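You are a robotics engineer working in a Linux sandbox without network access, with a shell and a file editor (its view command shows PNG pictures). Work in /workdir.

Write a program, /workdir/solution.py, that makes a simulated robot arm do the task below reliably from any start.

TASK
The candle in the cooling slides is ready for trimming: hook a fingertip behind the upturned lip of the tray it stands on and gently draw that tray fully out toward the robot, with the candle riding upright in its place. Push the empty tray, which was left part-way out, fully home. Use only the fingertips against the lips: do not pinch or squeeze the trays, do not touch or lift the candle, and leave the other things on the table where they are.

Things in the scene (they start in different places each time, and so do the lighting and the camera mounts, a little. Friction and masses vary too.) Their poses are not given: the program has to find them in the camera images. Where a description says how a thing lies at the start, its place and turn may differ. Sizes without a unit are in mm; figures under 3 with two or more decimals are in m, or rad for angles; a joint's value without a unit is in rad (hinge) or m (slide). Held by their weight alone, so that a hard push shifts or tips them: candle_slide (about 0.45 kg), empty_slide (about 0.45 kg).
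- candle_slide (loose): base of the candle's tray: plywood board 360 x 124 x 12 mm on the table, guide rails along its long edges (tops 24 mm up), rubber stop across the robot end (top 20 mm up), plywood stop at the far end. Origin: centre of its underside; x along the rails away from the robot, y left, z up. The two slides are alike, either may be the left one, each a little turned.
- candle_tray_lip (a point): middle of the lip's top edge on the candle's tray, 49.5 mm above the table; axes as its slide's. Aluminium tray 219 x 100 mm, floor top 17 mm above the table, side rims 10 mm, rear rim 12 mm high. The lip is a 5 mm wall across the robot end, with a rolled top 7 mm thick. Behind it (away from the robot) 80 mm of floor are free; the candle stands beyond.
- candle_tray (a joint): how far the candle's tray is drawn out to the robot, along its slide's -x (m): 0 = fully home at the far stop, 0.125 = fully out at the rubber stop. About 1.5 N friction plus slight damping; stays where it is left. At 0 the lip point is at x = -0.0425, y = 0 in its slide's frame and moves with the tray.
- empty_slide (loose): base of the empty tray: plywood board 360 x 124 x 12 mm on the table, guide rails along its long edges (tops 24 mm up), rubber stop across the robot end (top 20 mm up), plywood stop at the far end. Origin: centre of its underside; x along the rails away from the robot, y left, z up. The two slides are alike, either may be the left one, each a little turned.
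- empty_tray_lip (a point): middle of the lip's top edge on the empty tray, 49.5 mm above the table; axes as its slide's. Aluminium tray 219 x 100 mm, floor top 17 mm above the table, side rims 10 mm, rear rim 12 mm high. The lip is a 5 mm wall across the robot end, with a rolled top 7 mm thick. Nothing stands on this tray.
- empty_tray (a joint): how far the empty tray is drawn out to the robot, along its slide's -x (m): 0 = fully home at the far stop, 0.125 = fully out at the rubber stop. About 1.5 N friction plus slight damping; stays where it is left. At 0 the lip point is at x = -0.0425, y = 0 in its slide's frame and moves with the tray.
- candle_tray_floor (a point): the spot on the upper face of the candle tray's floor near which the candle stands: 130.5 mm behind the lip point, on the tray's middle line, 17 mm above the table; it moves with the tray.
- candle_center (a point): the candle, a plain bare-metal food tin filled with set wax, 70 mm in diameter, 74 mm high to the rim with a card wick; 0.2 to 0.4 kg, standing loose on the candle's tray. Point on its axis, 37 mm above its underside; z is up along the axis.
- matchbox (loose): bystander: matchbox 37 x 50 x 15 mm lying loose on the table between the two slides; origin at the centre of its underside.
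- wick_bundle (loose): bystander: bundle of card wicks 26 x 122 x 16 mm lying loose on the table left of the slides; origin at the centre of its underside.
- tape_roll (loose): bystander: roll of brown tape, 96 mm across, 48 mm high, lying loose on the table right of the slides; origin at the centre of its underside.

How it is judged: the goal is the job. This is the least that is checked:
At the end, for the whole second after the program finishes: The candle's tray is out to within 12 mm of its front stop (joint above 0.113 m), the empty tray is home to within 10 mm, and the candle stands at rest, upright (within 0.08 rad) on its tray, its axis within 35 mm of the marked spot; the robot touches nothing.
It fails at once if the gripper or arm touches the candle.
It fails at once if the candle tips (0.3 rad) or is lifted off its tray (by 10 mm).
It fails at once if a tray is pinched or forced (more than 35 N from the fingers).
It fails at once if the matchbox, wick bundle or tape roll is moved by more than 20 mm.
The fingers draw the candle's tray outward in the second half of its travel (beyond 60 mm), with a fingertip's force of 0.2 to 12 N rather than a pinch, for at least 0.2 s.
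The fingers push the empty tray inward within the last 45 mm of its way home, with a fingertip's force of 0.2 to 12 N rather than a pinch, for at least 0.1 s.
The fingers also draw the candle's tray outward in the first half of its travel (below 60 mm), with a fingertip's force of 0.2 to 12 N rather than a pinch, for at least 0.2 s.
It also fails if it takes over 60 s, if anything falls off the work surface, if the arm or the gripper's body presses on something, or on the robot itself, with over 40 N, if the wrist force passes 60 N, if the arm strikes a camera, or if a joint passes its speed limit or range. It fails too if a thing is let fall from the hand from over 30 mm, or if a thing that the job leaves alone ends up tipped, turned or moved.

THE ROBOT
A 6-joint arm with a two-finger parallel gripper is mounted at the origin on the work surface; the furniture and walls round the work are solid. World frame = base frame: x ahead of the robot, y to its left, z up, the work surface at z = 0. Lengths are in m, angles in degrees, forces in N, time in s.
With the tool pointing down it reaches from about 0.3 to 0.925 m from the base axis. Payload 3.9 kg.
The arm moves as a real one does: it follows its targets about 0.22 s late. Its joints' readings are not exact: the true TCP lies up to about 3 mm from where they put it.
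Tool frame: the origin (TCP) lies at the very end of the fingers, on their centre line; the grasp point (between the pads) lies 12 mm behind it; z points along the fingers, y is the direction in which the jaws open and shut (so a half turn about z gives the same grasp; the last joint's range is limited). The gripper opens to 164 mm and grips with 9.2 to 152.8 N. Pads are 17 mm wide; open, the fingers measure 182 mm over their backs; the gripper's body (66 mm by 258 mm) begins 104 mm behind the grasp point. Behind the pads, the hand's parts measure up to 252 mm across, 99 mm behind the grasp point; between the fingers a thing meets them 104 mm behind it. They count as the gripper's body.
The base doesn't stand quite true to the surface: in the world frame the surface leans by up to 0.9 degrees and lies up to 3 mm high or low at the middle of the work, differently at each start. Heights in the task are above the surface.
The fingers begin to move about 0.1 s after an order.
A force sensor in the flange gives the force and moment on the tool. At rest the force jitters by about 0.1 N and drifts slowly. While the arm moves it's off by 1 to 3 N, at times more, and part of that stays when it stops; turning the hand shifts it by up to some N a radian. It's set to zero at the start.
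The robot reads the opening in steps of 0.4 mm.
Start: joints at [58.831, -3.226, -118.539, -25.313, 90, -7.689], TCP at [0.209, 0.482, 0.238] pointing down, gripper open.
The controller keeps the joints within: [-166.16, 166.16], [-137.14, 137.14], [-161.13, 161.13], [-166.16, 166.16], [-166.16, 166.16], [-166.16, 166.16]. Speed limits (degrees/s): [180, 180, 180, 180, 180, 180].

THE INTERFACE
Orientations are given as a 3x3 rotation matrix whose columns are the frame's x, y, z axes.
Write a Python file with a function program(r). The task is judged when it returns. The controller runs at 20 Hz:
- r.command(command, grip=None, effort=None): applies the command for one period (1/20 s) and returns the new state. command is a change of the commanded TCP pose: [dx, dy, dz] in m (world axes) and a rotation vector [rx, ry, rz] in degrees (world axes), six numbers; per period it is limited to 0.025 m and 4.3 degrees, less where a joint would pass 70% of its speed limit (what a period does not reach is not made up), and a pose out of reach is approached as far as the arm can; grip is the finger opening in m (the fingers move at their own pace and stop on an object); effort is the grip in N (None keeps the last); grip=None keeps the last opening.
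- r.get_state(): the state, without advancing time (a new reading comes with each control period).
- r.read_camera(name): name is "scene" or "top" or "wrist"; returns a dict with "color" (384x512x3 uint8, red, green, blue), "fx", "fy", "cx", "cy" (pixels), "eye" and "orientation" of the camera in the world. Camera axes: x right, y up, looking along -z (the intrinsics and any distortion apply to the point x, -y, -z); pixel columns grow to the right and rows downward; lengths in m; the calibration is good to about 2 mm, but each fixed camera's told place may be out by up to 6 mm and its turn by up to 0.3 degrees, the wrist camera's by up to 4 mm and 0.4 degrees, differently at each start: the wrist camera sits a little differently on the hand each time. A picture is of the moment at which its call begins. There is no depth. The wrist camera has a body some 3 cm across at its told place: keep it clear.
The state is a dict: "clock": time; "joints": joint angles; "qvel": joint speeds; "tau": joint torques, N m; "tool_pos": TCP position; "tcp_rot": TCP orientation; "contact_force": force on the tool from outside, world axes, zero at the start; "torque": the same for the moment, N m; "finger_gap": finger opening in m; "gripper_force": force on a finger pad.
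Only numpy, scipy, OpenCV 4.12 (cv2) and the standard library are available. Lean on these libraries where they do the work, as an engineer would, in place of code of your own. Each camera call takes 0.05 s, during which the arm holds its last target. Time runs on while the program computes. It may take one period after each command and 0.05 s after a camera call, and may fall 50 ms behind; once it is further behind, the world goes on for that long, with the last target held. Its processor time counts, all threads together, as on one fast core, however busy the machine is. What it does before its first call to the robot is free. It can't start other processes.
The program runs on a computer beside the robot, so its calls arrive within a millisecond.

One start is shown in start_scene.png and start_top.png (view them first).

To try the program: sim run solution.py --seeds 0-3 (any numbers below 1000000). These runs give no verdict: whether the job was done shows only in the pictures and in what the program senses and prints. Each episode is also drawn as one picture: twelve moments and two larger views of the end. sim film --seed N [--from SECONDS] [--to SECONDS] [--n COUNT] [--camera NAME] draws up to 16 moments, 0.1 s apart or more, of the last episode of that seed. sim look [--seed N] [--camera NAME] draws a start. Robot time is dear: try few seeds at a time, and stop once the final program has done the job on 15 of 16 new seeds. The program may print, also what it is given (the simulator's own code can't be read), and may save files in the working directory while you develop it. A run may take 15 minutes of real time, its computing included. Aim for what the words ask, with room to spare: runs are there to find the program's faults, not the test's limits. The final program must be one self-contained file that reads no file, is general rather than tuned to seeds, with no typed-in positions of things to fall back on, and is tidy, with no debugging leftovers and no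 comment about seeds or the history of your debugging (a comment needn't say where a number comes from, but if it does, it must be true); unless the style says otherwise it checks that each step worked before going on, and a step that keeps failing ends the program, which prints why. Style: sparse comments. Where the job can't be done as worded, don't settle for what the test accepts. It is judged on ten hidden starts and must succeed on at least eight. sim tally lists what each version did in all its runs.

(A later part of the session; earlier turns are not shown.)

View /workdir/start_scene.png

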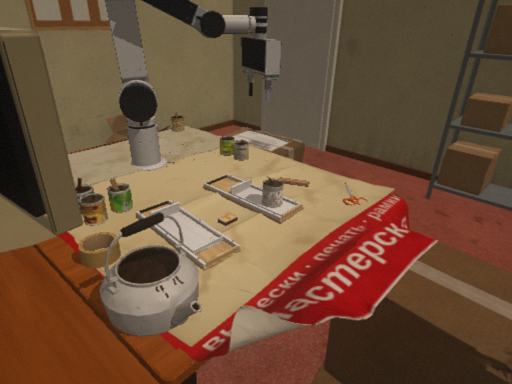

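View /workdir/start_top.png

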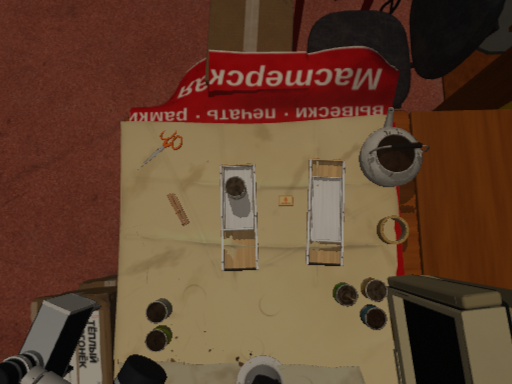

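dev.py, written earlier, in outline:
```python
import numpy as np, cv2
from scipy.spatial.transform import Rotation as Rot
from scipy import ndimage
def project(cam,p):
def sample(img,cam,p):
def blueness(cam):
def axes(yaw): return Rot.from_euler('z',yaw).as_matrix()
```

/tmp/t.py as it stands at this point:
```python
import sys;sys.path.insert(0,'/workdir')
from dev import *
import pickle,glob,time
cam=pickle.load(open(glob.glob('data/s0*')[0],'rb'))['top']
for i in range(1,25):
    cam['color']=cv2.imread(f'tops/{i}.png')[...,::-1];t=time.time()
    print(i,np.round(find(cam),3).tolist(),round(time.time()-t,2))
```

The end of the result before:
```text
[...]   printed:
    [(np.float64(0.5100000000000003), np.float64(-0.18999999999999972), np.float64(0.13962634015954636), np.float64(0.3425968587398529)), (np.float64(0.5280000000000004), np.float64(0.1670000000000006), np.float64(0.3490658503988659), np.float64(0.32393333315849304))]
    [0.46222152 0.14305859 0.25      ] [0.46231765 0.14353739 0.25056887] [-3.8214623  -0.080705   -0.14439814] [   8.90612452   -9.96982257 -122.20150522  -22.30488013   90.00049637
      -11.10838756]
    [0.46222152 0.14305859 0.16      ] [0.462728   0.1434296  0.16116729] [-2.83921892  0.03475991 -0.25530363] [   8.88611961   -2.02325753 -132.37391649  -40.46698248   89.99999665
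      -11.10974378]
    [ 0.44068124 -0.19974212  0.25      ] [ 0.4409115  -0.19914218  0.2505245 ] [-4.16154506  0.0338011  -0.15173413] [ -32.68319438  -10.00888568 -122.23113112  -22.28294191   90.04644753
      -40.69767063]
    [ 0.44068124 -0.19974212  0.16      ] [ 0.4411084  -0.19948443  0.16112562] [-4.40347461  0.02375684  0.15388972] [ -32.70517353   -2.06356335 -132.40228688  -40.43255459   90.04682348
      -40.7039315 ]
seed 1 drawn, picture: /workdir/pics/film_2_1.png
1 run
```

```bash
cd /workdir; cat > /tmp/t.py <<'E'
import pickle,glob,cv2,numpy as np
d=pickle.load(open(glob.glob('data/w_*')[0],'rb'))
a=[cv2.resize(c['color'][:260,:,::-1],None,fx=2,fy=2,interpolation=cv2.INTER_CUBIC) for c,s in d['w']]
cv2.imwrite('/tmp/a.png',np.vstack([np.hstack(a[:2]),np.hstack(a[2:])]))
for s in d['log'][::3]: print(round(s['clock'],2),s['tool_pos'].round(4),s['contact_force'].round(2),s['torque'].round(3),s['finger_gap'])
E
python3 /tmp/t.py
```

View /tmp/a.png

View /workdir/pics/film_2_1.png

```text
0.36 [0.209  0.4812 0.2379] [0.21 0.05 0.04] [-0.003 -0.     0.006] 0.163924
0.51 [0.2095 0.4809 0.2381] [-0.36  0.95  0.55] [0.062 0.042 0.002] 0.15473199999999998
0.66 [0.2136 0.476  0.2387] [ 0.    1.52 -0.33] [0.084 0.055 0.007] 0.13328399999999999
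0.81 [0.2229 0.4636 0.2392] [-0.8   1.06  0.17] [0.076 0.067 0.006] 0.11107
0.96 [0.2377 0.4442 0.24  ] [-0.2   0.58 -0.88] [0.061 0.064 0.004] 0.088473
1.11 [0.2574 0.4185 0.241 ] [-1.56  1.15 -0.54] [0.051 0.05  0.002] 0.066259
1.26 [0.2811 0.3875 0.2422] [-0.92  1.04 -0.28] [0.032 0.041 0.003] 0.044045
1.41 [0.3074 0.3528 0.2434] [-0.72  0.25 -0.41] [0.011 0.025 0.003] 0.021448
1.56 [0.3351 0.3161 0.2447] [-1.7   0.04  0.22] [-0.01   0.005  0.013] 0.00383
1.71 [0.3627 0.2792 0.2459] [-2.05 -0.8   0.08] [-0.012 -0.021  0.006] 0.001915
1.86 [0.3881 0.2435 0.2465] [-2.48 -0.19  1.9 ] [-0.046 -0.011  0.012] 0.001915
2.01 [0.4116 0.2116 0.2477] [-2.03 -0.86 -0.56] [-0.067 -0.03   0.01 ] 0.001915
2.16 [0.4309 0.1845 0.2484] [-2.28 -0.55 -0.83] [-0.08  -0.024 -0.003] 0.001915
2.31 [0.4459 0.164  0.2491] [-2.27 -1.13  0.16] [-0.099 -0.03  -0.01 ] 0.001915
2.46 [0.456  0.1511 0.25  ] [-2.98 -1.44 -0.44] [-0.097 -0.042 -0.007] 0.001915
2.61 [0.4604 0.1456 0.2503] [-3.11 -0.31 -0.09] [-0.041 -0.011 -0.002] 0.001915
2.76 [0.4618 0.144  0.2505] [-3.44 -0.38 -0.19] [-0.026  0.018  0.006] 0.001915
2.91 [0.4622 0.1436 0.2506] [-3.68 -0.2  -0.26] [-0.014  0.021  0.005] 0.001915
3.11 [0.4624 0.1435 0.2506] [-3.7  -0.03 -0.22] [-0.017  0.019  0.008] 0.001915
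3.26 [0.4638 0.1437 0.2481] [-2.64 -0.3   2.63] [-0.01   0.005 -0.002] 0.001915
3.41 [0.4646 0.1438 0.2242] [-2.29 -0.52  1.98] [-0.004  0.009  0.001] 0.001915
3.56 [0.4644 0.1437 0.1888] [-3.55 -0.59 -2.1 ] [-0.003 -0.002 -0.004] 0.001915
3.71 [0.4633 0.1435 0.1689] [-2.85 -0.14 -1.78] [-0.005  0.023  0.002] 0.001915
3.86 [0.4631 0.1435 0.1632] [-3.3  -0.3  -0.24] [-0.009  0.019 -0.002] 0.001915
4.01 [0.4629 0.1434 0.1616] [-3.48 -0.15  0.06] [-0.013  0.015 -0.004] 0.001915
4.21 [0.4626 0.1434 0.1609] [-3.15 -0.4  -0.25] [-0.005  0.027  0.001] 0.001915
4.36 [0.4626 0.1424 0.1607] [-3.31  0.71 -0.74] [ 0.063  0.022 -0.003] 0.001915
4.51 [0.4621 0.1348 0.1626] [-3.09  0.75 -0.7 ] [ 0.097  0.027 -0.002] 0.001915
4.66 [0.4611 0.1172 0.1673] [-2.77  0.52 -0.72] [ 0.098  0.018 -0.001] 0.001915
4.81 [0.4598 0.0896 0.1747] [-3.17  0.69  0.16] [ 0.082  0.009 -0.001] 0.001915
4.96 [0.4571 0.0538 0.1833] [-4.45 -0.5  -0.83] [0.054 0.051 0.001] 0.001915
5.11 [0.4546 0.0122 0.1939] [-3.59  0.27  0.08] [ 0.019  0.004 -0.004] 0.001915
5.26 [ 0.4521 -0.0322  0.2055] [-3.54  0.52 -1.56] [-0.013  0.024 -0.01 ] 0.001915
5.41 [ 0.4493 -0.0763  0.2171] [-4.49 -1.02 -0.96] [-0.052  0.021 -0.006] 0.001915
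5.56 [ 0.4466 -0.1171  0.2283] [-2.86 -0.87  0.82] [-0.08   0.013 -0.014] 0.001915
5.71 [ 0.444  -0.1514  0.2376] [-4.07 -1.27 -1.22] [-0.109  0.035 -0.015] 0.001915
5.86 [ 0.442  -0.1769  0.2444] [-4.06 -1.46  0.17] [-0.13   0.039 -0.017] 0.001915
6.01 [ 0.4411 -0.1918  0.2484] [-4.12 -1.06  0.12] [-0.129  0.034 -0.011] 0.001915
6.16 [ 0.4409 -0.1972  0.2499] [-4.23 -0.23 -0.43] [-0.05   0.032 -0.013] 0.001915
6.31 [ 0.4409 -0.1986  0.2503] [-4.61  0.07 -0.17] [-0.021  0.034 -0.007] 0.001915
6.46 [ 0.4409 -0.1991  0.2505] [-4.86  0.24 -0.19] [-0.007  0.024 -0.005] 0.001915
6.66 [ 0.4409 -0.1993  0.2505] [-4.5   0.35  0.07] [-0.004  0.042 -0.004] 0.001915
6.81 [ 0.4421 -0.2     0.2425] [-3.79  0.53  2.43] [-0.007  0.016 -0.005] 0.001915
6.96 [ 0.4427 -0.2004  0.212 ] [-4.43  0.14  0.79] [-0.025  0.01  -0.009] 0.001915
7.11 [ 0.4419 -0.2     0.1795] [-4.44  0.77 -1.92] [-0.012  0.027 -0.009] 0.001915
7.26 [ 0.4414 -0.1996  0.166 ] [-4.22 -0.42 -0.93] [-0.009  0.024 -0.007] 0.001915
7.41 [ 0.4413 -0.1996  0.1624] [-4.22 -0.65  0.4 ] [-0.017  0.022 -0.021] 0.001915
7.56 [ 0.4412 -0.1995  0.1613] [-4.43 -0.32  0.25] [-0.015  0.023 -0.014] 0.001915
```

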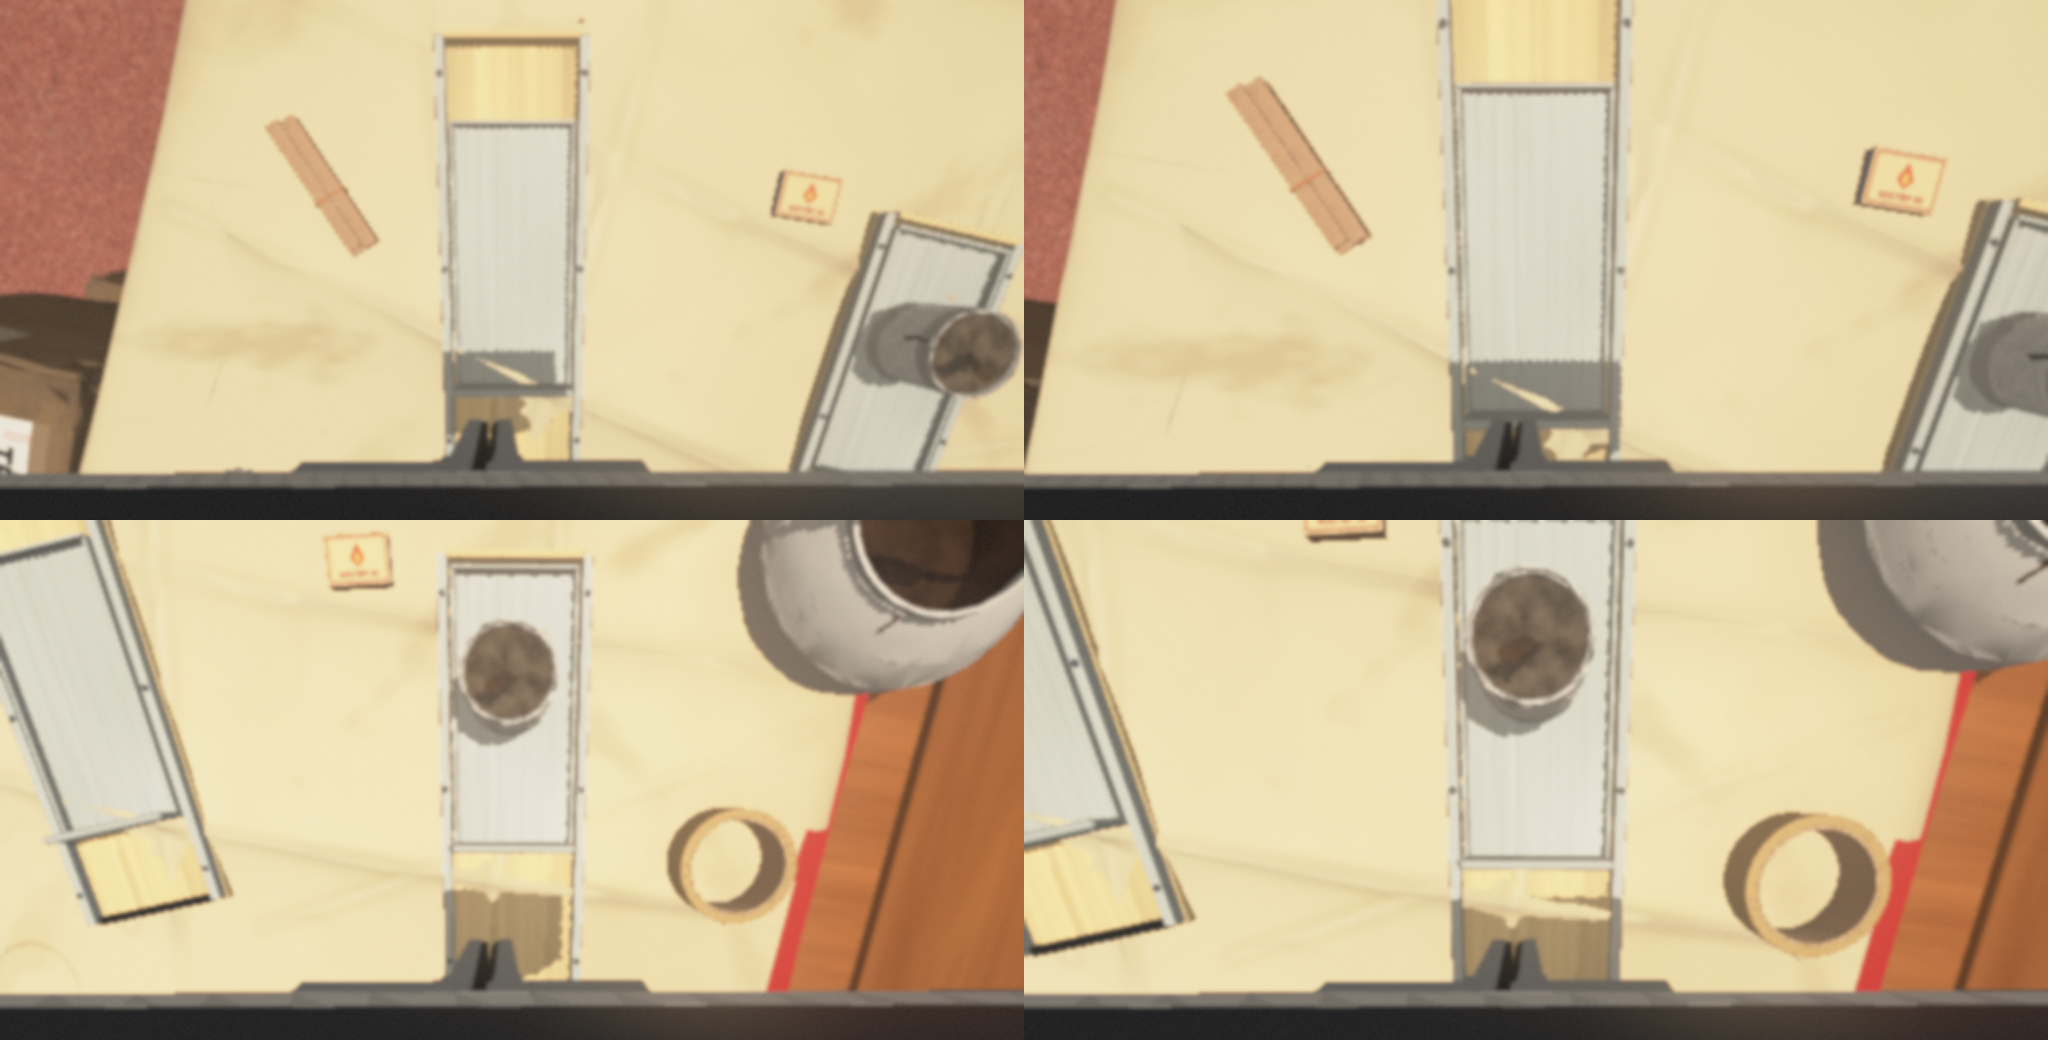

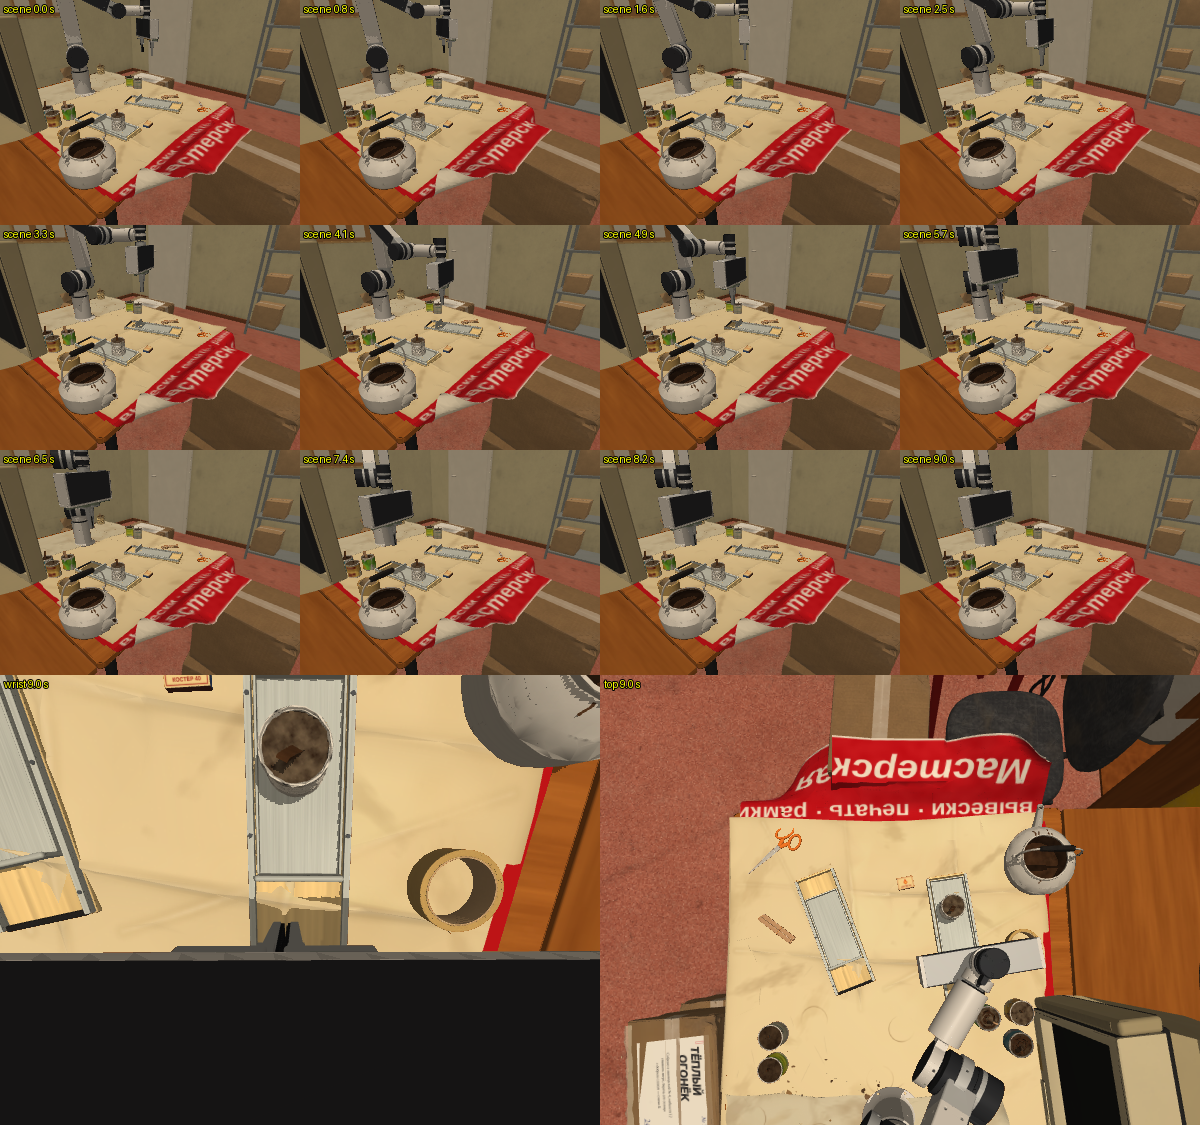

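```bash
cd /workdir; cat > /tmp/t.py <<'E'
import pickle,glob,cv2,numpy as np
d=pickle.load(open(glob.glob('data/w_*')[0],'rb'))
g=lambda a:(255*(a/255.)**.6).astype(np.uint8)
a=cv2.resize(g(d['top']['color'][84:384,312:512,::-1]),None,fx=4,fy=4,interpolation=cv2.INTER_CUBIC)
b=cv2.resize(g(d['scene']['color'][0:300,0:220,::-1]),None,fx=4,fy=4,interpolation=cv2.INTER_CUBIC)
cv2.imwrite('/tmp/a.png',np.hstack([a,b]))
E
python3 /tmp/t.py
```

View /tmp/a.png

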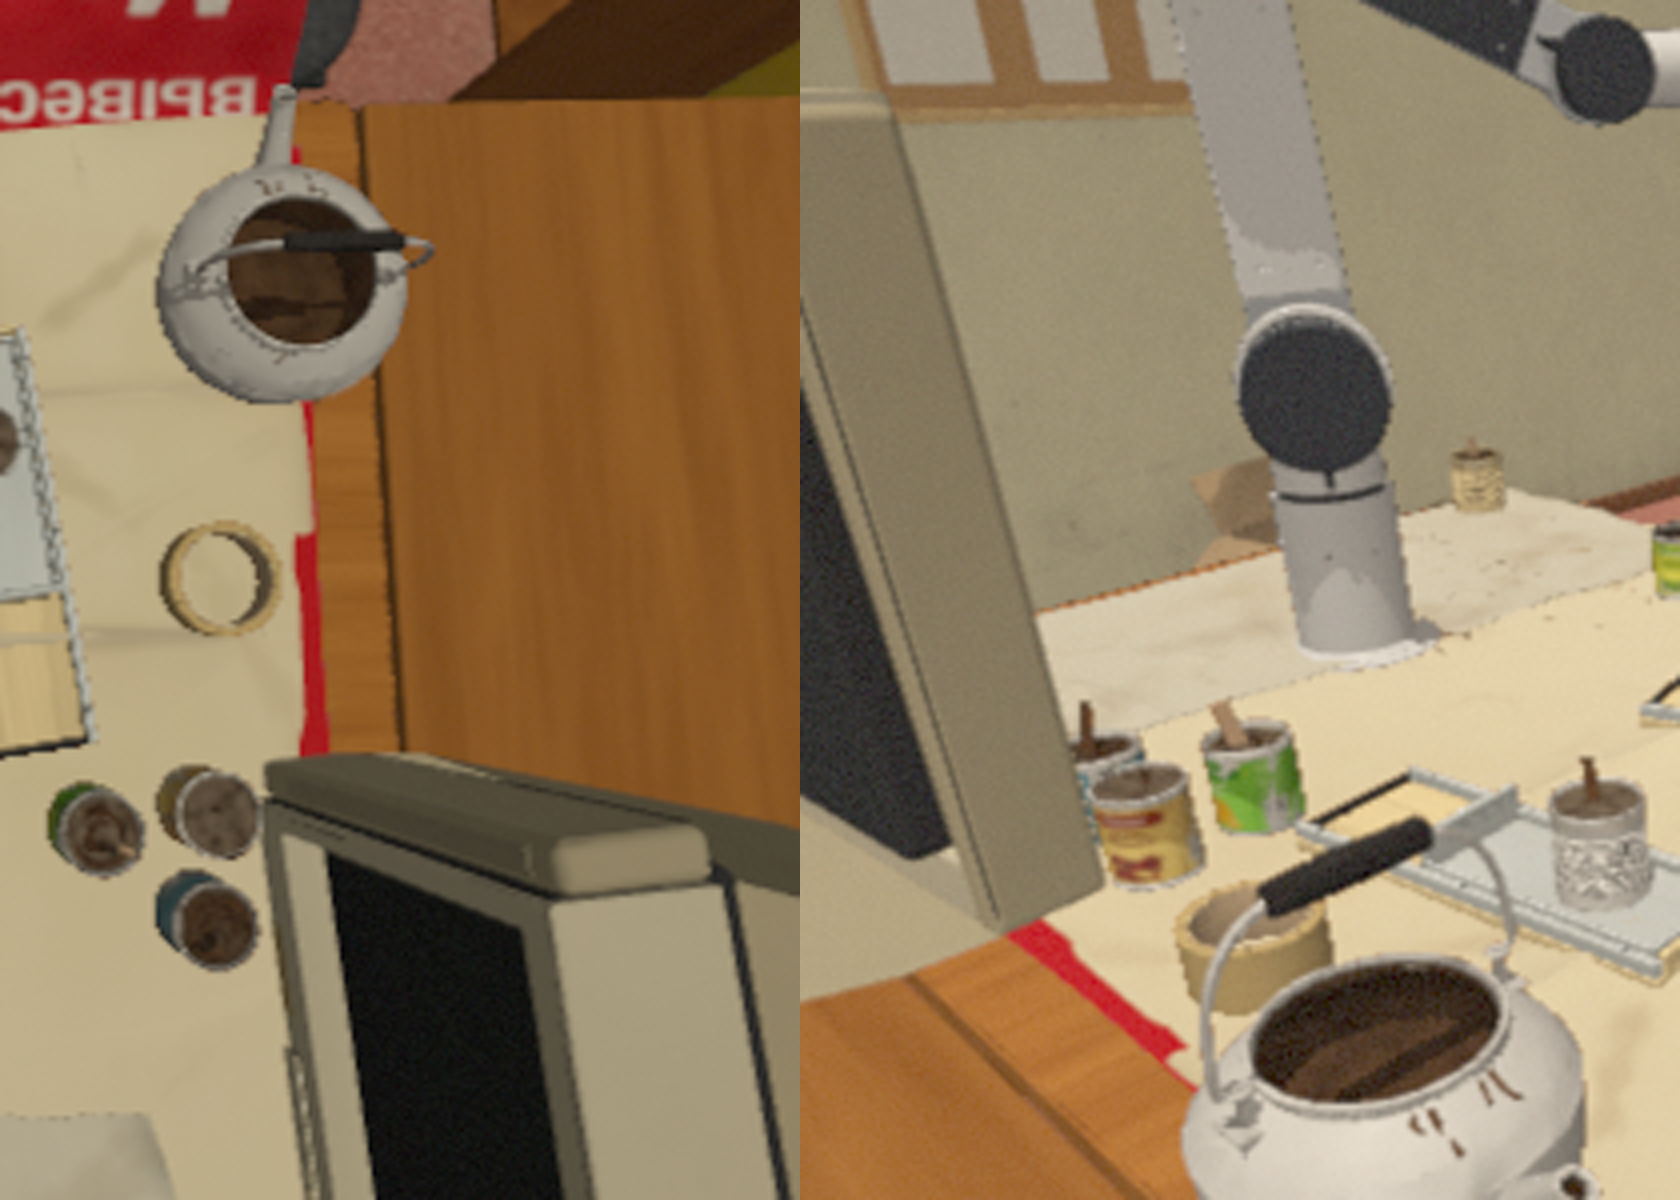

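```bash
cd /workdir; cat > /tmp/t.py <<'E'
import sys;sys.path.insert(0,'/workdir')
from dev import *
import pickle,glob
d=pickle.load(open(glob.glob('data/w_*')[0],'rb'))
def ray(c,u,v):
    r=c['orientation']@[(u-c['cx'])/c['fx'],-(v-c['cy'])/c['fy'],-1];return r/np.linalg.norm(r)
def tri(a,b):
    r1=ray(d['top'],312+a[0]/4,84+a[1]/4);r2=ray(d['scene'],(b[0]-800)/4,b[1]/4)
    t=np.linalg.lstsq(np.c_[r1,-r2],d['scene']['eye']-d['top']['eye'],rcond=None)[0]
    print((d['top']['eye']+t[0]*r1).round(3),(d['scene']['eye']+t[1]*r2).round(3))
tri((268,765),(1100,885));tri((552,850),(885,100));tri((285,242),(1430,825));tri((195,275),(1510,950))
o=[]
sl=sorted(d['sl'],key=lambda s:-s[1])
for k,cam in ((0,d['w'][0][0]),(0,d['top']),(1,d['w'][2][0]),(1,d['top'])):
    x,y,yaw,_=sl[k]
    X,Y=np.meshgrid(np.arange(.21,-.21,-.0005),np.arange(.09,-.09,-.0005),indexing='ij')
    p=np.dstack([X,Y,np.full_like(X,.024)])@axes(yaw).T+[x,y,0]
    b=sample(blueness(cam),cam,p);b=np.clip((b-np.median(b[:,:20]))*400+80,0,255).astype(np.uint8)
    o.append(np.vstack([sample(cam['color'],cam,p)[...,::-1],np.dstack([b]*3)]))
cv2.imwrite('/tmp/a.png',np.hstack(o))
E
python3 /tmp/t.py
```

View /tmp/a.png

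```text
[ 0.32  -0.417  0.018] [ 0.319 -0.419  0.019]
[ 0.326 -0.41   0.525] [ 0.323 -0.418  0.529]
[ 0.722 -0.396  0.199] [ 0.723 -0.395  0.199]
[ 0.719 -0.354  0.1  ] [ 0.719 -0.354  0.1  ]
```

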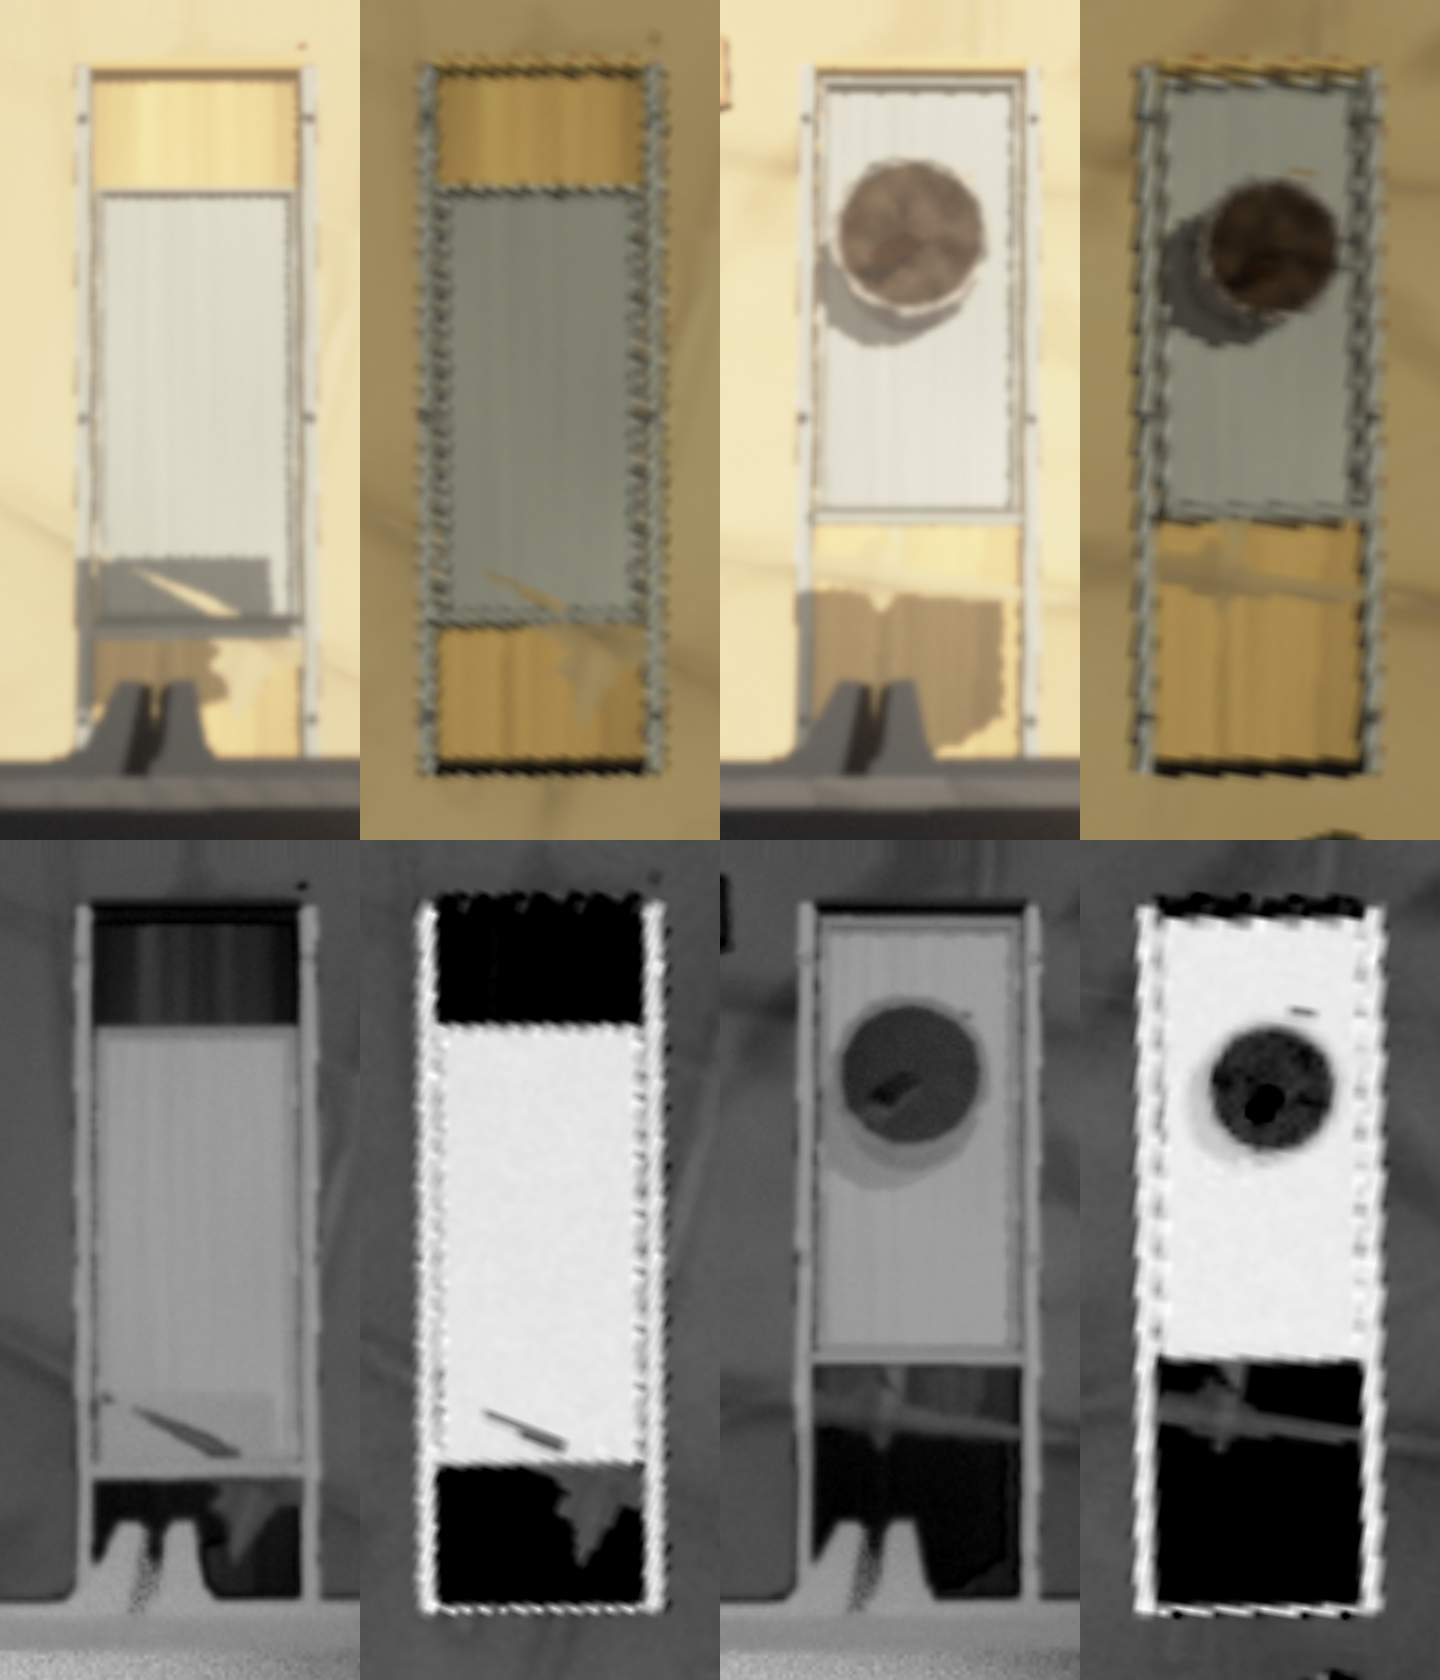

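```bash
cd /workdir; for s in $(seq 25 80); do f=$(sim look --seed $s --camera top | sed 's/picture: //'); mv $f tops/$s.png; done
cat > vis.py <<'E'
from dataclasses import dataclass, replace

import cv2
import numpy as np
from scipy.ndimage import gaussian_filter1d
from scipy.spatial.transform import Rotation

# Geometry in a slide's frame (m).
RAIL_END, RAIL_MID, RAIL_OUT, RAIL_TOP = 0.177, 0.0565, 0.0605, 0.024
REAR_HOME, REAR_TOP = 0.173, 0.029
LIP_HOME, TRAVEL = -0.0425, 0.125
CANDLE_SPOT, WAX_TOP = 0.1305, 0.087


class Failure(Exception):
    pass


@dataclass
class Slide:
    origin: np.ndarray
    yaw: float
    out: float = 0.0

    @property
    def axes(self):
        return Rotation.from_euler("z", self.yaw).as_matrix()

    @property
    def lip(self):
        return LIP_HOME - self.out

    def point(self, x, y, z):
        return np.stack(np.broadcast_arrays(x, y, z), -1) @ self.axes.T + self.origin


class View:
    """A picture as log(blue / red): high on bare metal, low on wood, cloth and wax."""

    def __init__(self, camera):
        self.camera = camera
        rgb = camera["color"].astype(np.float32) + 5
        self.metal = np.log(rgb[..., 2] / rgb[..., 0])

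    def at(self, points):
        c = self.camera
        p = (points - c["eye"]) @ c["orientation"]
        u = c["cx"] - c["fx"] * p[..., 0] / p[..., 2]
        v = c["cy"] + c["fy"] * p[..., 1] / p[..., 2]
        return cv2.remap(self.metal, u.astype(np.float32), v.astype(np.float32),
                         cv2.INTER_LINEAR, borderMode=cv2.BORDER_REPLICATE)


def find_slides(view):
    """The two best matches of a slide's metal outline on the table."""
    step = 0.003
    gx, gy = np.mgrid[0.2:1.0:step, -0.5:0.5:step]
    metal = view.at(np.dstack([gx, gy, np.full_like(gx, RAIL_TOP)]))
    metal = np.clip(metal - np.median(metal), 0, 0.3)
    a, b = np.mgrid[-72:73, -72:73] * step
    yaws = np.radians(np.arange(-40, 41, 2))
    scores = []
    for yaw in yaws:
        x = a * np.cos(yaw) + b * np.sin(yaw)
        y = abs(b * np.cos(yaw) - a * np.sin(yaw))
        frame = (((abs(x) < RAIL_END) & (abs(y - RAIL_MID) < 0.004))
                 | ((abs(x + 0.174) < 0.004) & (y < RAIL_MID)))
        tray = (abs(x) < 0.035) & (y < 0.05)
        around = (((abs(x) < 0.2) & (abs(y - 0.07) < 0.006))
                  | ((abs(abs(x) - 0.192) < 0.008) & (y < 0.07)))
        kernel = frame / frame.sum() + 0.3 * tray / tray.sum() - 1.3 * around / around.sum()
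        scores.append(cv2.filter2D(metal, -1, kernel.astype(np.float32)))
    scores = np.array(scores)
    slides = []
    for _ in range(2):
        k, i, j = np.unravel_index(scores.argmax(), scores.shape)
        if scores[k, i, j] < 0.15:
            raise Failure("two slides are not to be seen")
        slides.append(Slide(np.array([gx[i, j], gy[i, j], 0.0]), yaws[k]))
        scores[:, (abs(gx - gx[i, j]) < 0.3) & (abs(gy - gy[i, j]) < 0.12)] = -1
    return slides


def metal_edge(view, points, scan):
    """The value in scan at which the metal ends; points holds one scan line per row."""
    profile = np.mean(view.at(points), axis=0)
    fall = -gaussian_filter1d(profile, 0.0015 / abs(scan[1] - scan[0]), order=1, mode="nearest")
    if np.ptp(profile) < 0.04 or fall.argmax() in (0, len(scan) - 1):
        raise Failure("an edge of a slide is not to be seen")
    return scan[fall.argmax()]


def fit_slide(view, slide):
    """Refines the slide's pose from its rails and measures how far its tray is out."""
    for reach in (0.016, 0.008, 0.006):
        scan = np.arange(-reach, reach, 0.0002)
        stations = np.array([-0.11, -0.04, 0.04, 0.12])
        along = np.linspace(-0.035, 0.035, 24)[:, None]
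        sides = np.array([[metal_edge(view, slide.point(x + along, s * (RAIL_OUT + scan), RAIL_TOP), scan)
                           for x in stations] for s in (1, -1)])
        turn, dy = np.polyfit(stations, (sides[0] - sides[1]) / 2, 1)
        slide = Slide(slide.point(0, dy, 0), slide.yaw + turn)
        rails = np.add.outer([-RAIL_MID, RAIL_MID], [-0.001, 0, 0.001]).reshape(-1, 1)
        far, near = (metal_edge(view, slide.point(s * (RAIL_END + scan), rails, RAIL_TOP), scan)
                     for s in (1, -1))
        slide = Slide(slide.point((far - near) / 2, 0, 0), slide.yaw)
    scale = 1 + (far + near) / (2 * RAIL_END)
    scan = np.arange(REAR_HOME - TRAVEL - 0.012, REAR_HOME + 0.012, 0.0002)
    across = np.r_[-0.046:-0.036:0.002, 0.038:0.047:0.002][:, None]
    rear = metal_edge(view, slide.point(scan, across, REAR_TOP), scan)
    slide.out = REAR_HOME - rear / scale
    slide.dbg=(scale,sides.mean(),np.ptp(sides[0]+sides[1]))
    return slide


def find_candle(view, slide):
    """Contrast of the best wax disc on the tray, and its offset from the marked spot."""
    step = 0.001
    dx, dy = np.mgrid[-0.075:0.075:step, -0.055:0.055:step]
    metal = view.at(slide.point(slide.lip + CANDLE_SPOT + dx, dy, WAX_TOP))
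    radius = np.hypot(*np.mgrid[-36:37, -36:37]) * step
    disc, ring = radius < 0.03, abs(radius - 0.034) < 0.002
    kernel = (ring / ring.sum() - disc / disc.sum()).astype(np.float32)
    score = cv2.filter2D(metal, -1, kernel, borderType=cv2.BORDER_REPLICATE)
    score[(abs(dx) > 0.04) | (abs(dy) > 0.025)] = -1
    best = np.unravel_index(score.argmax(), score.shape)
    return score[best], np.array([dx[best], dy[best]])
E
cat > /tmp/t.py <<'E'
import sys;sys.path.insert(0,'/workdir')
from vis import *
import pickle,glob,time
np.set_printoptions(precision=4,suppress=True,linewidth=200)
cam=pickle.load(open(glob.glob('data/s0*')[0],'rb'))['top']
for i in range(1,81):
    cam['color']=cv2.imread(f'tops/{i}.png')[...,::-1];v=View(cam)
    try:
        sl=[fit_slide(v,s) for s in find_slides(v)]
    except Failure as e: print(i,e);continue
    sl.sort(key=lambda s:-find_candle(v,s)[0])
    cl=min(np.hypot(*np.maximum([0,0],s.point(x-.033,-.129,0)[:2]-[.326,-.41])) for s,x in ((sl[0],-.16),(sl[1],sl[1].lip-.03)))
    print(i,*[f'| {s.origin[0]:.3f} {s.origin[1]:6.3f} {s.yaw:5.2f} q{s.out*1e3:5.1f} sc{s.dbg[0]:.3f} w{s.dbg[1]*1e3:4.1f} {s.dbg[2]*1e3:3.1f} c{find_candle(v,s)[0]:.2f}' for s in sl],find_candle(v,sl[0])[1],round(cl,3))
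E
python3 /tmp/t.py
```

```text
1 | 0.510 -0.189  0.14 q  2.2 sc0.998 w 0.7 0.4 c0.41 | 0.529  0.167  0.35 q 56.7 sc0.999 w 0.4 0.2 c0.00 [-0.005  0.002] 0.067
2 | 0.536  0.171 -0.12 q  2.2 sc0.977 w-0.8 0.6 c0.42 | 0.594 -0.181 -0.36 q 62.6 sc0.980 w-0.7 1.0 c0.01 [0.006 0.003] 0.18
3 | 0.549 -0.153  0.02 q  3.1 sc0.984 w 0.1 0.6 c0.43 | 0.531  0.151  0.17 q 77.2 sc0.985 w-0.4 1.4 c0.00 [-0.004 -0.001] 0.128
4 | 0.553  0.152 -0.12 q  4.4 sc0.997 w 0.4 0.6 c0.49 | 0.523 -0.267  0.15 q 86.2 sc0.993 w 0.7 1.0 c0.00 [0.008 0.008] 0.027
5 an edge of a slide is not to be seen
6 | 0.620  0.110 -0.08 q  5.0 sc0.977 w-0.8 0.6 c0.34 | 0.635 -0.095  0.00 q 80.1 sc0.980 w-0.7 1.2 c0.00 [-0.002 -0.005] 0.223
7 | 0.541 -0.112 -0.08 q  1.6 sc1.003 w 0.8 0.4 c0.48 | 0.554  0.129 -0.11 q 67.2 sc1.006 w 1.1 0.4 c0.00 [ 0.003 -0.005] 0.186
8 | 0.571  0.158  0.09 q  0.1 sc0.981 w-0.3 1.2 c0.59 | 0.624 -0.147  0.34 q 80.3 sc0.977 w-0.7 1.2 c0.00 [ 0.003 -0.003] 0.184
9 | 0.587 -0.119  0.05 q  3.3 sc0.977 w-0.5 1.2 c0.50 | 0.655  0.095  0.09 q -5.3 sc1.022 w-1.0 1.0 c0.17 [0.005 0.   ] 0.169
10 | 0.567  0.039 -0.10 q  4.9 sc0.978 w-0.9 0.6 c0.32 | 0.606 -0.181  0.03 q 79.8 sc0.977 w-0.8 0.6 c0.01 [0.014 0.005] 0.137
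11 | 0.564  0.039 -0.17 q -0.4 sc0.989 w-0.2 1.2 c0.43 | 0.605 -0.252  0.11 q 48.6 sc0.990 w 0.6 1.2 c0.00 [ 0.006 -0.001] 0.141
12 | 0.534 -0.134 -0.14 q -0.6 sc0.975 w-0.7 1.0 c0.45 | 0.522  0.156 -0.16 q 62.6 sc0.976 w-0.7 0.8 c0.00 [ 0.008 -0.007] 0.176
13 an edge of a slide is not to be seen
14 | 0.611 -0.150  0.12 q  2.7 sc0.991 w 0.7 1.2 c0.44 | 0.562  0.119  0.29 q 61.8 sc0.995 w 0.2 1.2 c0.00 [0.01  0.003] 0.154
15 | 0.572  0.150 -0.16 q  5.0 sc0.997 w 0.4 0.6 c0.34 | 0.580 -0.238 -0.15 q 44.6 sc0.997 w 1.3 1.0 c0.00 [0.018 0.007] 0.11
16 | 0.607 -0.191 -0.06 q  1.5 sc0.976 w-0.3 2.2 c0.46 | 0.530  0.138  0.35 q 86.5 sc0.979 w-0.9 1.0 c0.00 [ 0.009 -0.004] 0.129
17 | 0.596  0.139 -0.04 q  3.8 sc1.000 w 0.5 1.0 c0.31 | 0.585 -0.193 -0.32 q 80.3 sc1.003 w 0.9 0.4 c0.01 [-0.003 -0.002] 0.158
18 | 0.604 -0.092 -0.14 q  5.0 sc0.974 w-1.0 1.4 c0.44 | 0.546  0.198 -0.04 q 85.5 sc0.974 w-1.0 1.4 c0.00 [-0.001 -0.001] 0.227
19 | 0.588 -0.099 -0.13 q  2.4 sc0.976 w-0.8 0.8 c0.39 | 0.606  0.136  0.03 q 75.8 sc0.975 w-1.0 1.0 c0.00 [0.012 0.008] 0.215
20 | 0.564 -0.112  0.01 q -0.1 sc0.984 w-0.4 1.2 c0.38 | 0.520  0.078 -0.07 q 47.0 sc0.989 w-0.4 0.4 c0.00 [0.    0.002] 0.173
21 | 0.581  0.162 -0.17 q  0.3 sc0.977 w-0.8 0.8 c0.29 | 0.595 -0.210  0.12 q 81.9 sc0.975 w-0.7 1.2 c0.00 [ 0.005 -0.004] 0.11
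22 | 0.597 -0.127  0.02 q  1.2 sc0.975 w-0.8 0.6 c0.49 | 0.512  0.088 -0.24 q 52.9 sc0.975 w-0.9 0.6 c0.00 [0.003 0.001] 0.171
23 | 0.585  0.152 -0.16 q  1.4 sc0.980 w-0.3 0.2 c0.42 | 0.546 -0.156  0.03 q 56.8 sc0.980 w-0.5 0.8 c0.01 [ 0.002 -0.002] 0.135
24 | 0.528 -0.216 -0.02 q -4.2 sc0.991 w 0.9 2.4 c0.50 | 0.549  0.152 -0.00 q 80.2 sc0.993 w-0.3 2.0 c0.00 [0.004 0.003] 0.069
25 | 0.502  0.035 -0.08 q  2.6 sc0.985 w-0.8 1.6 c0.31 | 0.524 -0.191 -0.30 q 49.8 sc0.981 w-0.6 0.8 c0.00 [-0.001  0.004] 0.143
26 | 0.550  0.112  0.04 q  1.3 sc0.976 w-0.5 1.0 c0.36 | 0.526 -0.121 -0.20 q 53.2 sc0.985 w-0.2 1.0 c0.00 [-0.003  0.001] 0.195
27 | 0.637 -0.199 -0.09 q  4.3 sc0.972 w-1.0 0.6 c0.45 | 0.679  0.141 -0.23 q 58.1 sc0.979 w-1.0 0.6 c0.00 [ 0.013 -0.002] 0.146
28 | 0.559  0.145 -0.14 q -1.1 sc0.993 w 0.5 1.2 c0.45 | 0.498 -0.190  0.35 q 86.2 sc0.999 w 0.6 0.8 c0.00 [ 0.008 -0.001] 0.048
29 | 0.597  0.029 -0.09 q  4.7 sc0.983 w-0.6 1.4 c0.44 | 0.542 -0.214  0.15 q 72.3 sc0.988 w 0.2 0.6 c0.00 [0.001 0.005] 0.073
30 | 0.544  0.101 -0.01 q  1.1 sc0.976 w-1.0 1.0 c0.35 | 0.560 -0.189 -0.19 q 64.9 sc0.980 w-0.5 0.6 c0.00 [ 0.005 -0.003] 0.134
31 | 0.567 -0.219 -0.03 q -0.0 sc0.978 w-0.3 2.0 c0.52 | 0.616  0.150 -0.12 q 63.1 sc0.981 w-0.6 1.0 c0.00 [-0.002  0.   ] 0.08
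32 | 0.537 -0.200 -0.06 q  3.2 sc0.982 w-0.1 1.8 c0.47 | 0.575  0.063  0.16 q 61.9 sc0.983 w-0.4 0.6 c0.00 [ 0.004 -0.004] 0.093
33 | 0.546 -0.212 -0.08 q  0.9 sc0.985 w 0.3 1.0 c0.44 | 0.518  0.198  0.23 q 44.9 sc0.980 w-0.5 0.8 c0.01 [ 0.004 -0.003] 0.087
34 | 0.571  0.143  0.05 q -0.8 sc0.990 w 0.1 0.2 c0.30 | 0.580 -0.208  0.10 q 82.7 sc0.994 w 0.6 0.2 c0.00 [0.011 0.008] 0.097
35 | 0.512 -0.199  0.12 q  1.4 sc0.991 w 0.4 0.6 c0.28 | 0.516  0.131  0.21 q 43.4 sc0.988 w 0.0 1.0 c0.00 [0.012 0.003] 0.061
36 | 0.536  0.083 -0.05 q  4.4 sc0.982 w-0.6 1.4 c0.35 | 0.584 -0.220 -0.03 q 51.8 sc0.979 w-0.2 2.6 c0.01 [0.001 0.   ] 0.117
37 | 0.536 -0.220  0.03 q -1.7 sc0.984 w-0.1 0.8 c0.46 | 0.530  0.037 -0.60 q 75.5 sc0.984 w-0.7 0.4 c0.00 [-0.008  0.004] 0.059
38 | 0.551 -0.021  0.02 q  2.0 sc0.995 w 0.3 1.8 c0.35 | 0.506 -0.236  0.01 q 61.2 sc1.005 w 1.3 1.2 c0.00 [ 0.007 -0.003] 0.046
39 | 0.571 -0.099 -0.06 q  0.8 sc0.985 w-0.3 1.4 c0.49 | 0.580  0.196 -0.22 q 53.6 sc0.976 w-0.7 0.8 c0.00 [0.005 0.005] 0.199
40 | 0.560 -0.163 -0.17 q -1.4 sc0.994 w 0.9 1.0 c0.33 | 0.607  0.093 -0.25 q 45.0 sc0.989 w 0.1 0.6 c0.00 [ 0.008 -0.004] 0.154
41 | 0.609  0.017  0.07 q  2.1 sc0.985 w-0.3 1.4 c0.22 | 0.504 -0.221  0.09 q 69.5 sc0.992 w 0.4 1.2 c0.00 [0.01  0.004] 0.048
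42 | 0.537  0.202  0.00 q  4.3 sc0.988 w-0.4 1.8 c0.30 | 0.518 -0.165  0.15 q 63.5 sc0.990 w 0.2 1.4 c0.00 [0.007 0.   ] 0.103
43 | 0.585  0.078  0.10 q -0.7 sc0.979 w-0.4 0.4 c0.52 | 0.617 -0.205 -0.36 q 63.3 sc0.984 w-0.1 0.4 c0.01 [-0.001  0.007] 0.168
44 | 0.538  0.114  0.13 q  3.0 sc0.982 w-0.6 2.0 c0.43 | 0.575 -0.230  0.03 q 74.9 sc0.986 w 0.2 0.8 c0.01 [0.007 0.008] 0.086
45 | 0.523  0.010  0.09 q  1.7 sc0.988 w-0.4 1.4 c0.43 | 0.529 -0.267  0.26 q 86.1 sc0.989 w 0.2 1.4 c0.00 [0.008 0.002] 0.05
46 | 0.583  0.079  0.03 q  0.0 sc0.991 w 0.3 0.6 c0.50 | 0.617 -0.179 -0.06 q 75.1 sc0.993 w 0.4 2.2 c0.00 [0.009 0.007] 0.153
47 | 0.562  0.105 -0.11 q  5.0 sc0.999 w 0.4 0.8 c0.43 | 0.615 -0.229 -0.30 q 71.3 sc1.003 w 1.3 0.6 c0.01 [0.    0.007] 0.137
48 | 0.585  0.102  0.06 q  0.2 sc0.976 w-1.0 0.6 c0.46 | 0.632 -0.120  0.43 q 67.1 sc1.023 w-0.8 0.8 c0.01 [-0.003 -0.006] 0.227
49 | 0.503  0.110 -0.02 q  3.5 sc0.989 w 0.2 1.8 c0.29 | 0.536 -0.175  0.18 q 83.8 sc0.985 w 0.2 0.8 c0.00 [-0.001  0.007] 0.088
50 | 0.521  0.036  0.11 q -0.6 sc0.984 w-0.7 1.0 c0.40 | 0.532 -0.204  0.26 q 47.8 sc0.982 w-0.3 0.4 c0.00 [-0.004  0.008] 0.1
51 | 0.577 -0.173 -0.12 q  2.8 sc0.986 w 0.0 0.8 c0.50 | 0.579  0.033 -0.07 q 61.1 sc0.992 w 0.0 0.6 c0.00 [0.005 0.004] 0.138
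52 | 0.562 -0.209 -0.15 q -0.8 sc0.980 w-0.3 1.4 c0.42 | 0.598  0.173 -0.22 q 87.1 sc0.982 w-0.3 0.6 c0.00 [0.01  0.005] 0.106
53 | 0.499 -0.107  0.10 q  2.4 sc0.993 w 0.3 0.8 c0.45 | 0.539  0.073 -0.05 q 50.1 sc0.983 w-0.3 0.6 c0.00 [ 0.01  -0.002] 0.156
54 | 0.516 -0.234  0.01 q -0.3 sc0.975 w-0.5 1.0 c0.29 | 0.572  0.096 -0.32 q 78.1 sc0.976 w-0.8 0.6 c0.00 [-0.001 -0.004] 0.045
55 | 0.539 -0.214 -0.07 q -1.0 sc0.986 w 0.4 1.2 c0.48 | 0.534  0.190  0.55 q 46.6 sc0.995 w 0.4 1.2 c0.00 [ 0.003 -0.004] 0.082
56 | 0.550  0.148  0.07 q -1.0 sc0.977 w-0.8 0.4 c0.45 | 0.603 -0.163  0.11 q 81.8 sc0.976 w-0.7 1.0 c0.01 [-0.004 -0.007] 0.144
57 | 0.510  0.143 -0.08 q  4.2 sc0.982 w-0.3 0.6 c0.46 | 0.507 -0.207 -0.22 q 67.5 sc0.988 w 0.6 1.0 c0.00 [ 0.004 -0.003] 0.115
58 | 0.570 -0.082 -0.11 q  0.2 sc0.981 w-0.5 0.6 c0.30 | 0.552  0.157 -0.06 q 55.7 sc0.982 w-0.2 0.2 c0.00 [ 0.01  -0.001] 0.224
59 | 0.511 -0.225 -0.03 q  2.2 sc0.978 w 0.1 1.8 c0.45 | 0.573  0.027 -0.17 q 79.6 sc0.979 w-0.8 0.8 c0.00 [ 0.012 -0.003] 0.062
60 | 0.632 -0.193  0.12 q  2.0 sc0.997 w 0.9 1.2 c0.33 | 0.543  0.100 -0.14 q 70.4 sc0.994 w 0.2 0.8 c0.00 [0.002 0.003] 0.145
61 | 0.587 -0.264  0.07 q  2.2 sc0.995 w 0.9 0.8 c0.47 | 0.562  0.159  0.43 q 53.5 sc0.989 w 0.0 0.8 c0.00 [0.008 0.002] 0.078
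62 | 0.558 -0.115 -0.08 q  1.5 sc0.988 w 0.2 0.8 c0.47 | 0.524  0.206  0.13 q 48.1 sc0.980 w-0.0 0.6 c0.00 [-0.002  0.006] 0.184
63 | 0.564 -0.233 -0.02 q  0.7 sc0.977 w-0.2 2.2 c0.32 | 0.632  0.147 -0.08 q 57.9 sc0.977 w-1.1 0.8 c0.00 [ 0.011 -0.001] 0.067
64 an edge of a slide is not to be seen
65 | 0.565 -0.100 -0.09 q  2.5 sc0.984 w-0.3 1.2 c0.44 | 0.474  0.188  0.06 q 59.7 sc0.986 w 0.2 0.8 c0.00 [-0.006 -0.004] 0.202
66 | 0.602 -0.188  0.03 q  3.8 sc0.977 w-0.4 0.8 c0.37 | 0.654  0.109 -0.41 q 56.1 sc0.980 w-0.9 0.4 c0.00 [0.013 0.004] 0.123
67 | 0.574 -0.135 -0.09 q  4.3 sc0.978 w-0.9 1.6 c0.44 | 0.615  0.140 -0.21 q 87.4 sc0.974 w-1.4 0.8 c0.01 [ 0.012 -0.003] 0.169
68 | 0.546  0.077 -0.01 q  0.7 sc0.975 w-0.8 1.0 c0.32 | 0.580 -0.188 -0.26 q 57.3 sc0.977 w-0.7 1.2 c0.00 [-0.004 -0.005] 0.153
69 | 0.563  0.120  0.06 q  2.3 sc0.976 w-1.0 0.6 c0.29 | 0.611 -0.106  0.40 q 45.6 sc0.981 w-0.7 1.0 c0.00 [0.007 0.005] 0.234
70 | 0.567  0.030  0.10 q -0.5 sc0.983 w-0.5 1.0 c0.30 | 0.575 -0.233  0.04 q 53.2 sc0.980 w-0.4 0.8 c0.00 [-0.003 -0.009] 0.104
71 | 0.537  0.162 -0.00 q  2.8 sc0.981 w-1.0 0.8 c0.25 | 0.545 -0.196  0.07 q 84.6 sc0.986 w-0.0 1.0 c0.00 [-0.005  0.008] 0.082
72 | 0.613 -0.182 -0.13 q  0.6 sc0.976 w-0.6 0.8 c0.33 | 0.588  0.160  0.22 q 66.0 sc0.981 w-0.4 0.8 c0.00 [0.011 0.004] 0.149
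73 | 0.504 -0.255  0.13 q  2.9 sc0.984 w-0.4 1.4 c0.45 | 0.510  0.068  0.03 q 47.4 sc0.985 w-0.6 1.0 c0.00 [ 0.01  -0.009] 0.004
74 | 0.619 -0.147  0.04 q  5.7 sc0.997 w 0.6 1.6 c0.41 | 0.603  0.082 -0.34 q 79.1 sc0.997 w 0.1 0.6 c0.00 [0.015 0.001] 0.165
75 an edge of a slide is not to be seen
76 | 0.570  0.164  0.04 q -0.6 sc0.991 w 0.3 0.4 c0.44 | 0.609 -0.103  0.25 q 57.3 sc0.994 w 0.3 0.4 c0.00 [-0.002 -0.004] 0.211
77 | 0.631 -0.110 -0.07 q  0.1 sc0.974 w-1.2 1.8 c0.43 | 0.558  0.177 -0.31 q 83.0 sc0.976 w-1.0 0.4 c0.00 [0.006 0.004] 0.211
78 | 0.548 -0.099  0.07 q  3.8 sc0.995 w 0.2 0.6 c0.41 | 0.517  0.149  0.02 q 81.6 sc0.991 w 0.3 2.2 c0.01 [0.008 0.006] 0.173
79 | 0.494 -0.166 -0.17 q -1.5 sc0.993 w 0.8 0.8 c0.27 | 0.644  0.168  0.06 q 90.7 sc1.006 w 0.2 2.0 c0.00 [0.006 0.   ] 0.151
80 | 0.561 -0.231  0.02 q -2.2 sc0.989 w 0.6 1.0 c0.46 | 0.600  0.117  0.40 q 70.4 sc0.986 w 0.2 1.4 c0.00 [-0.003  0.004] 0.064
```

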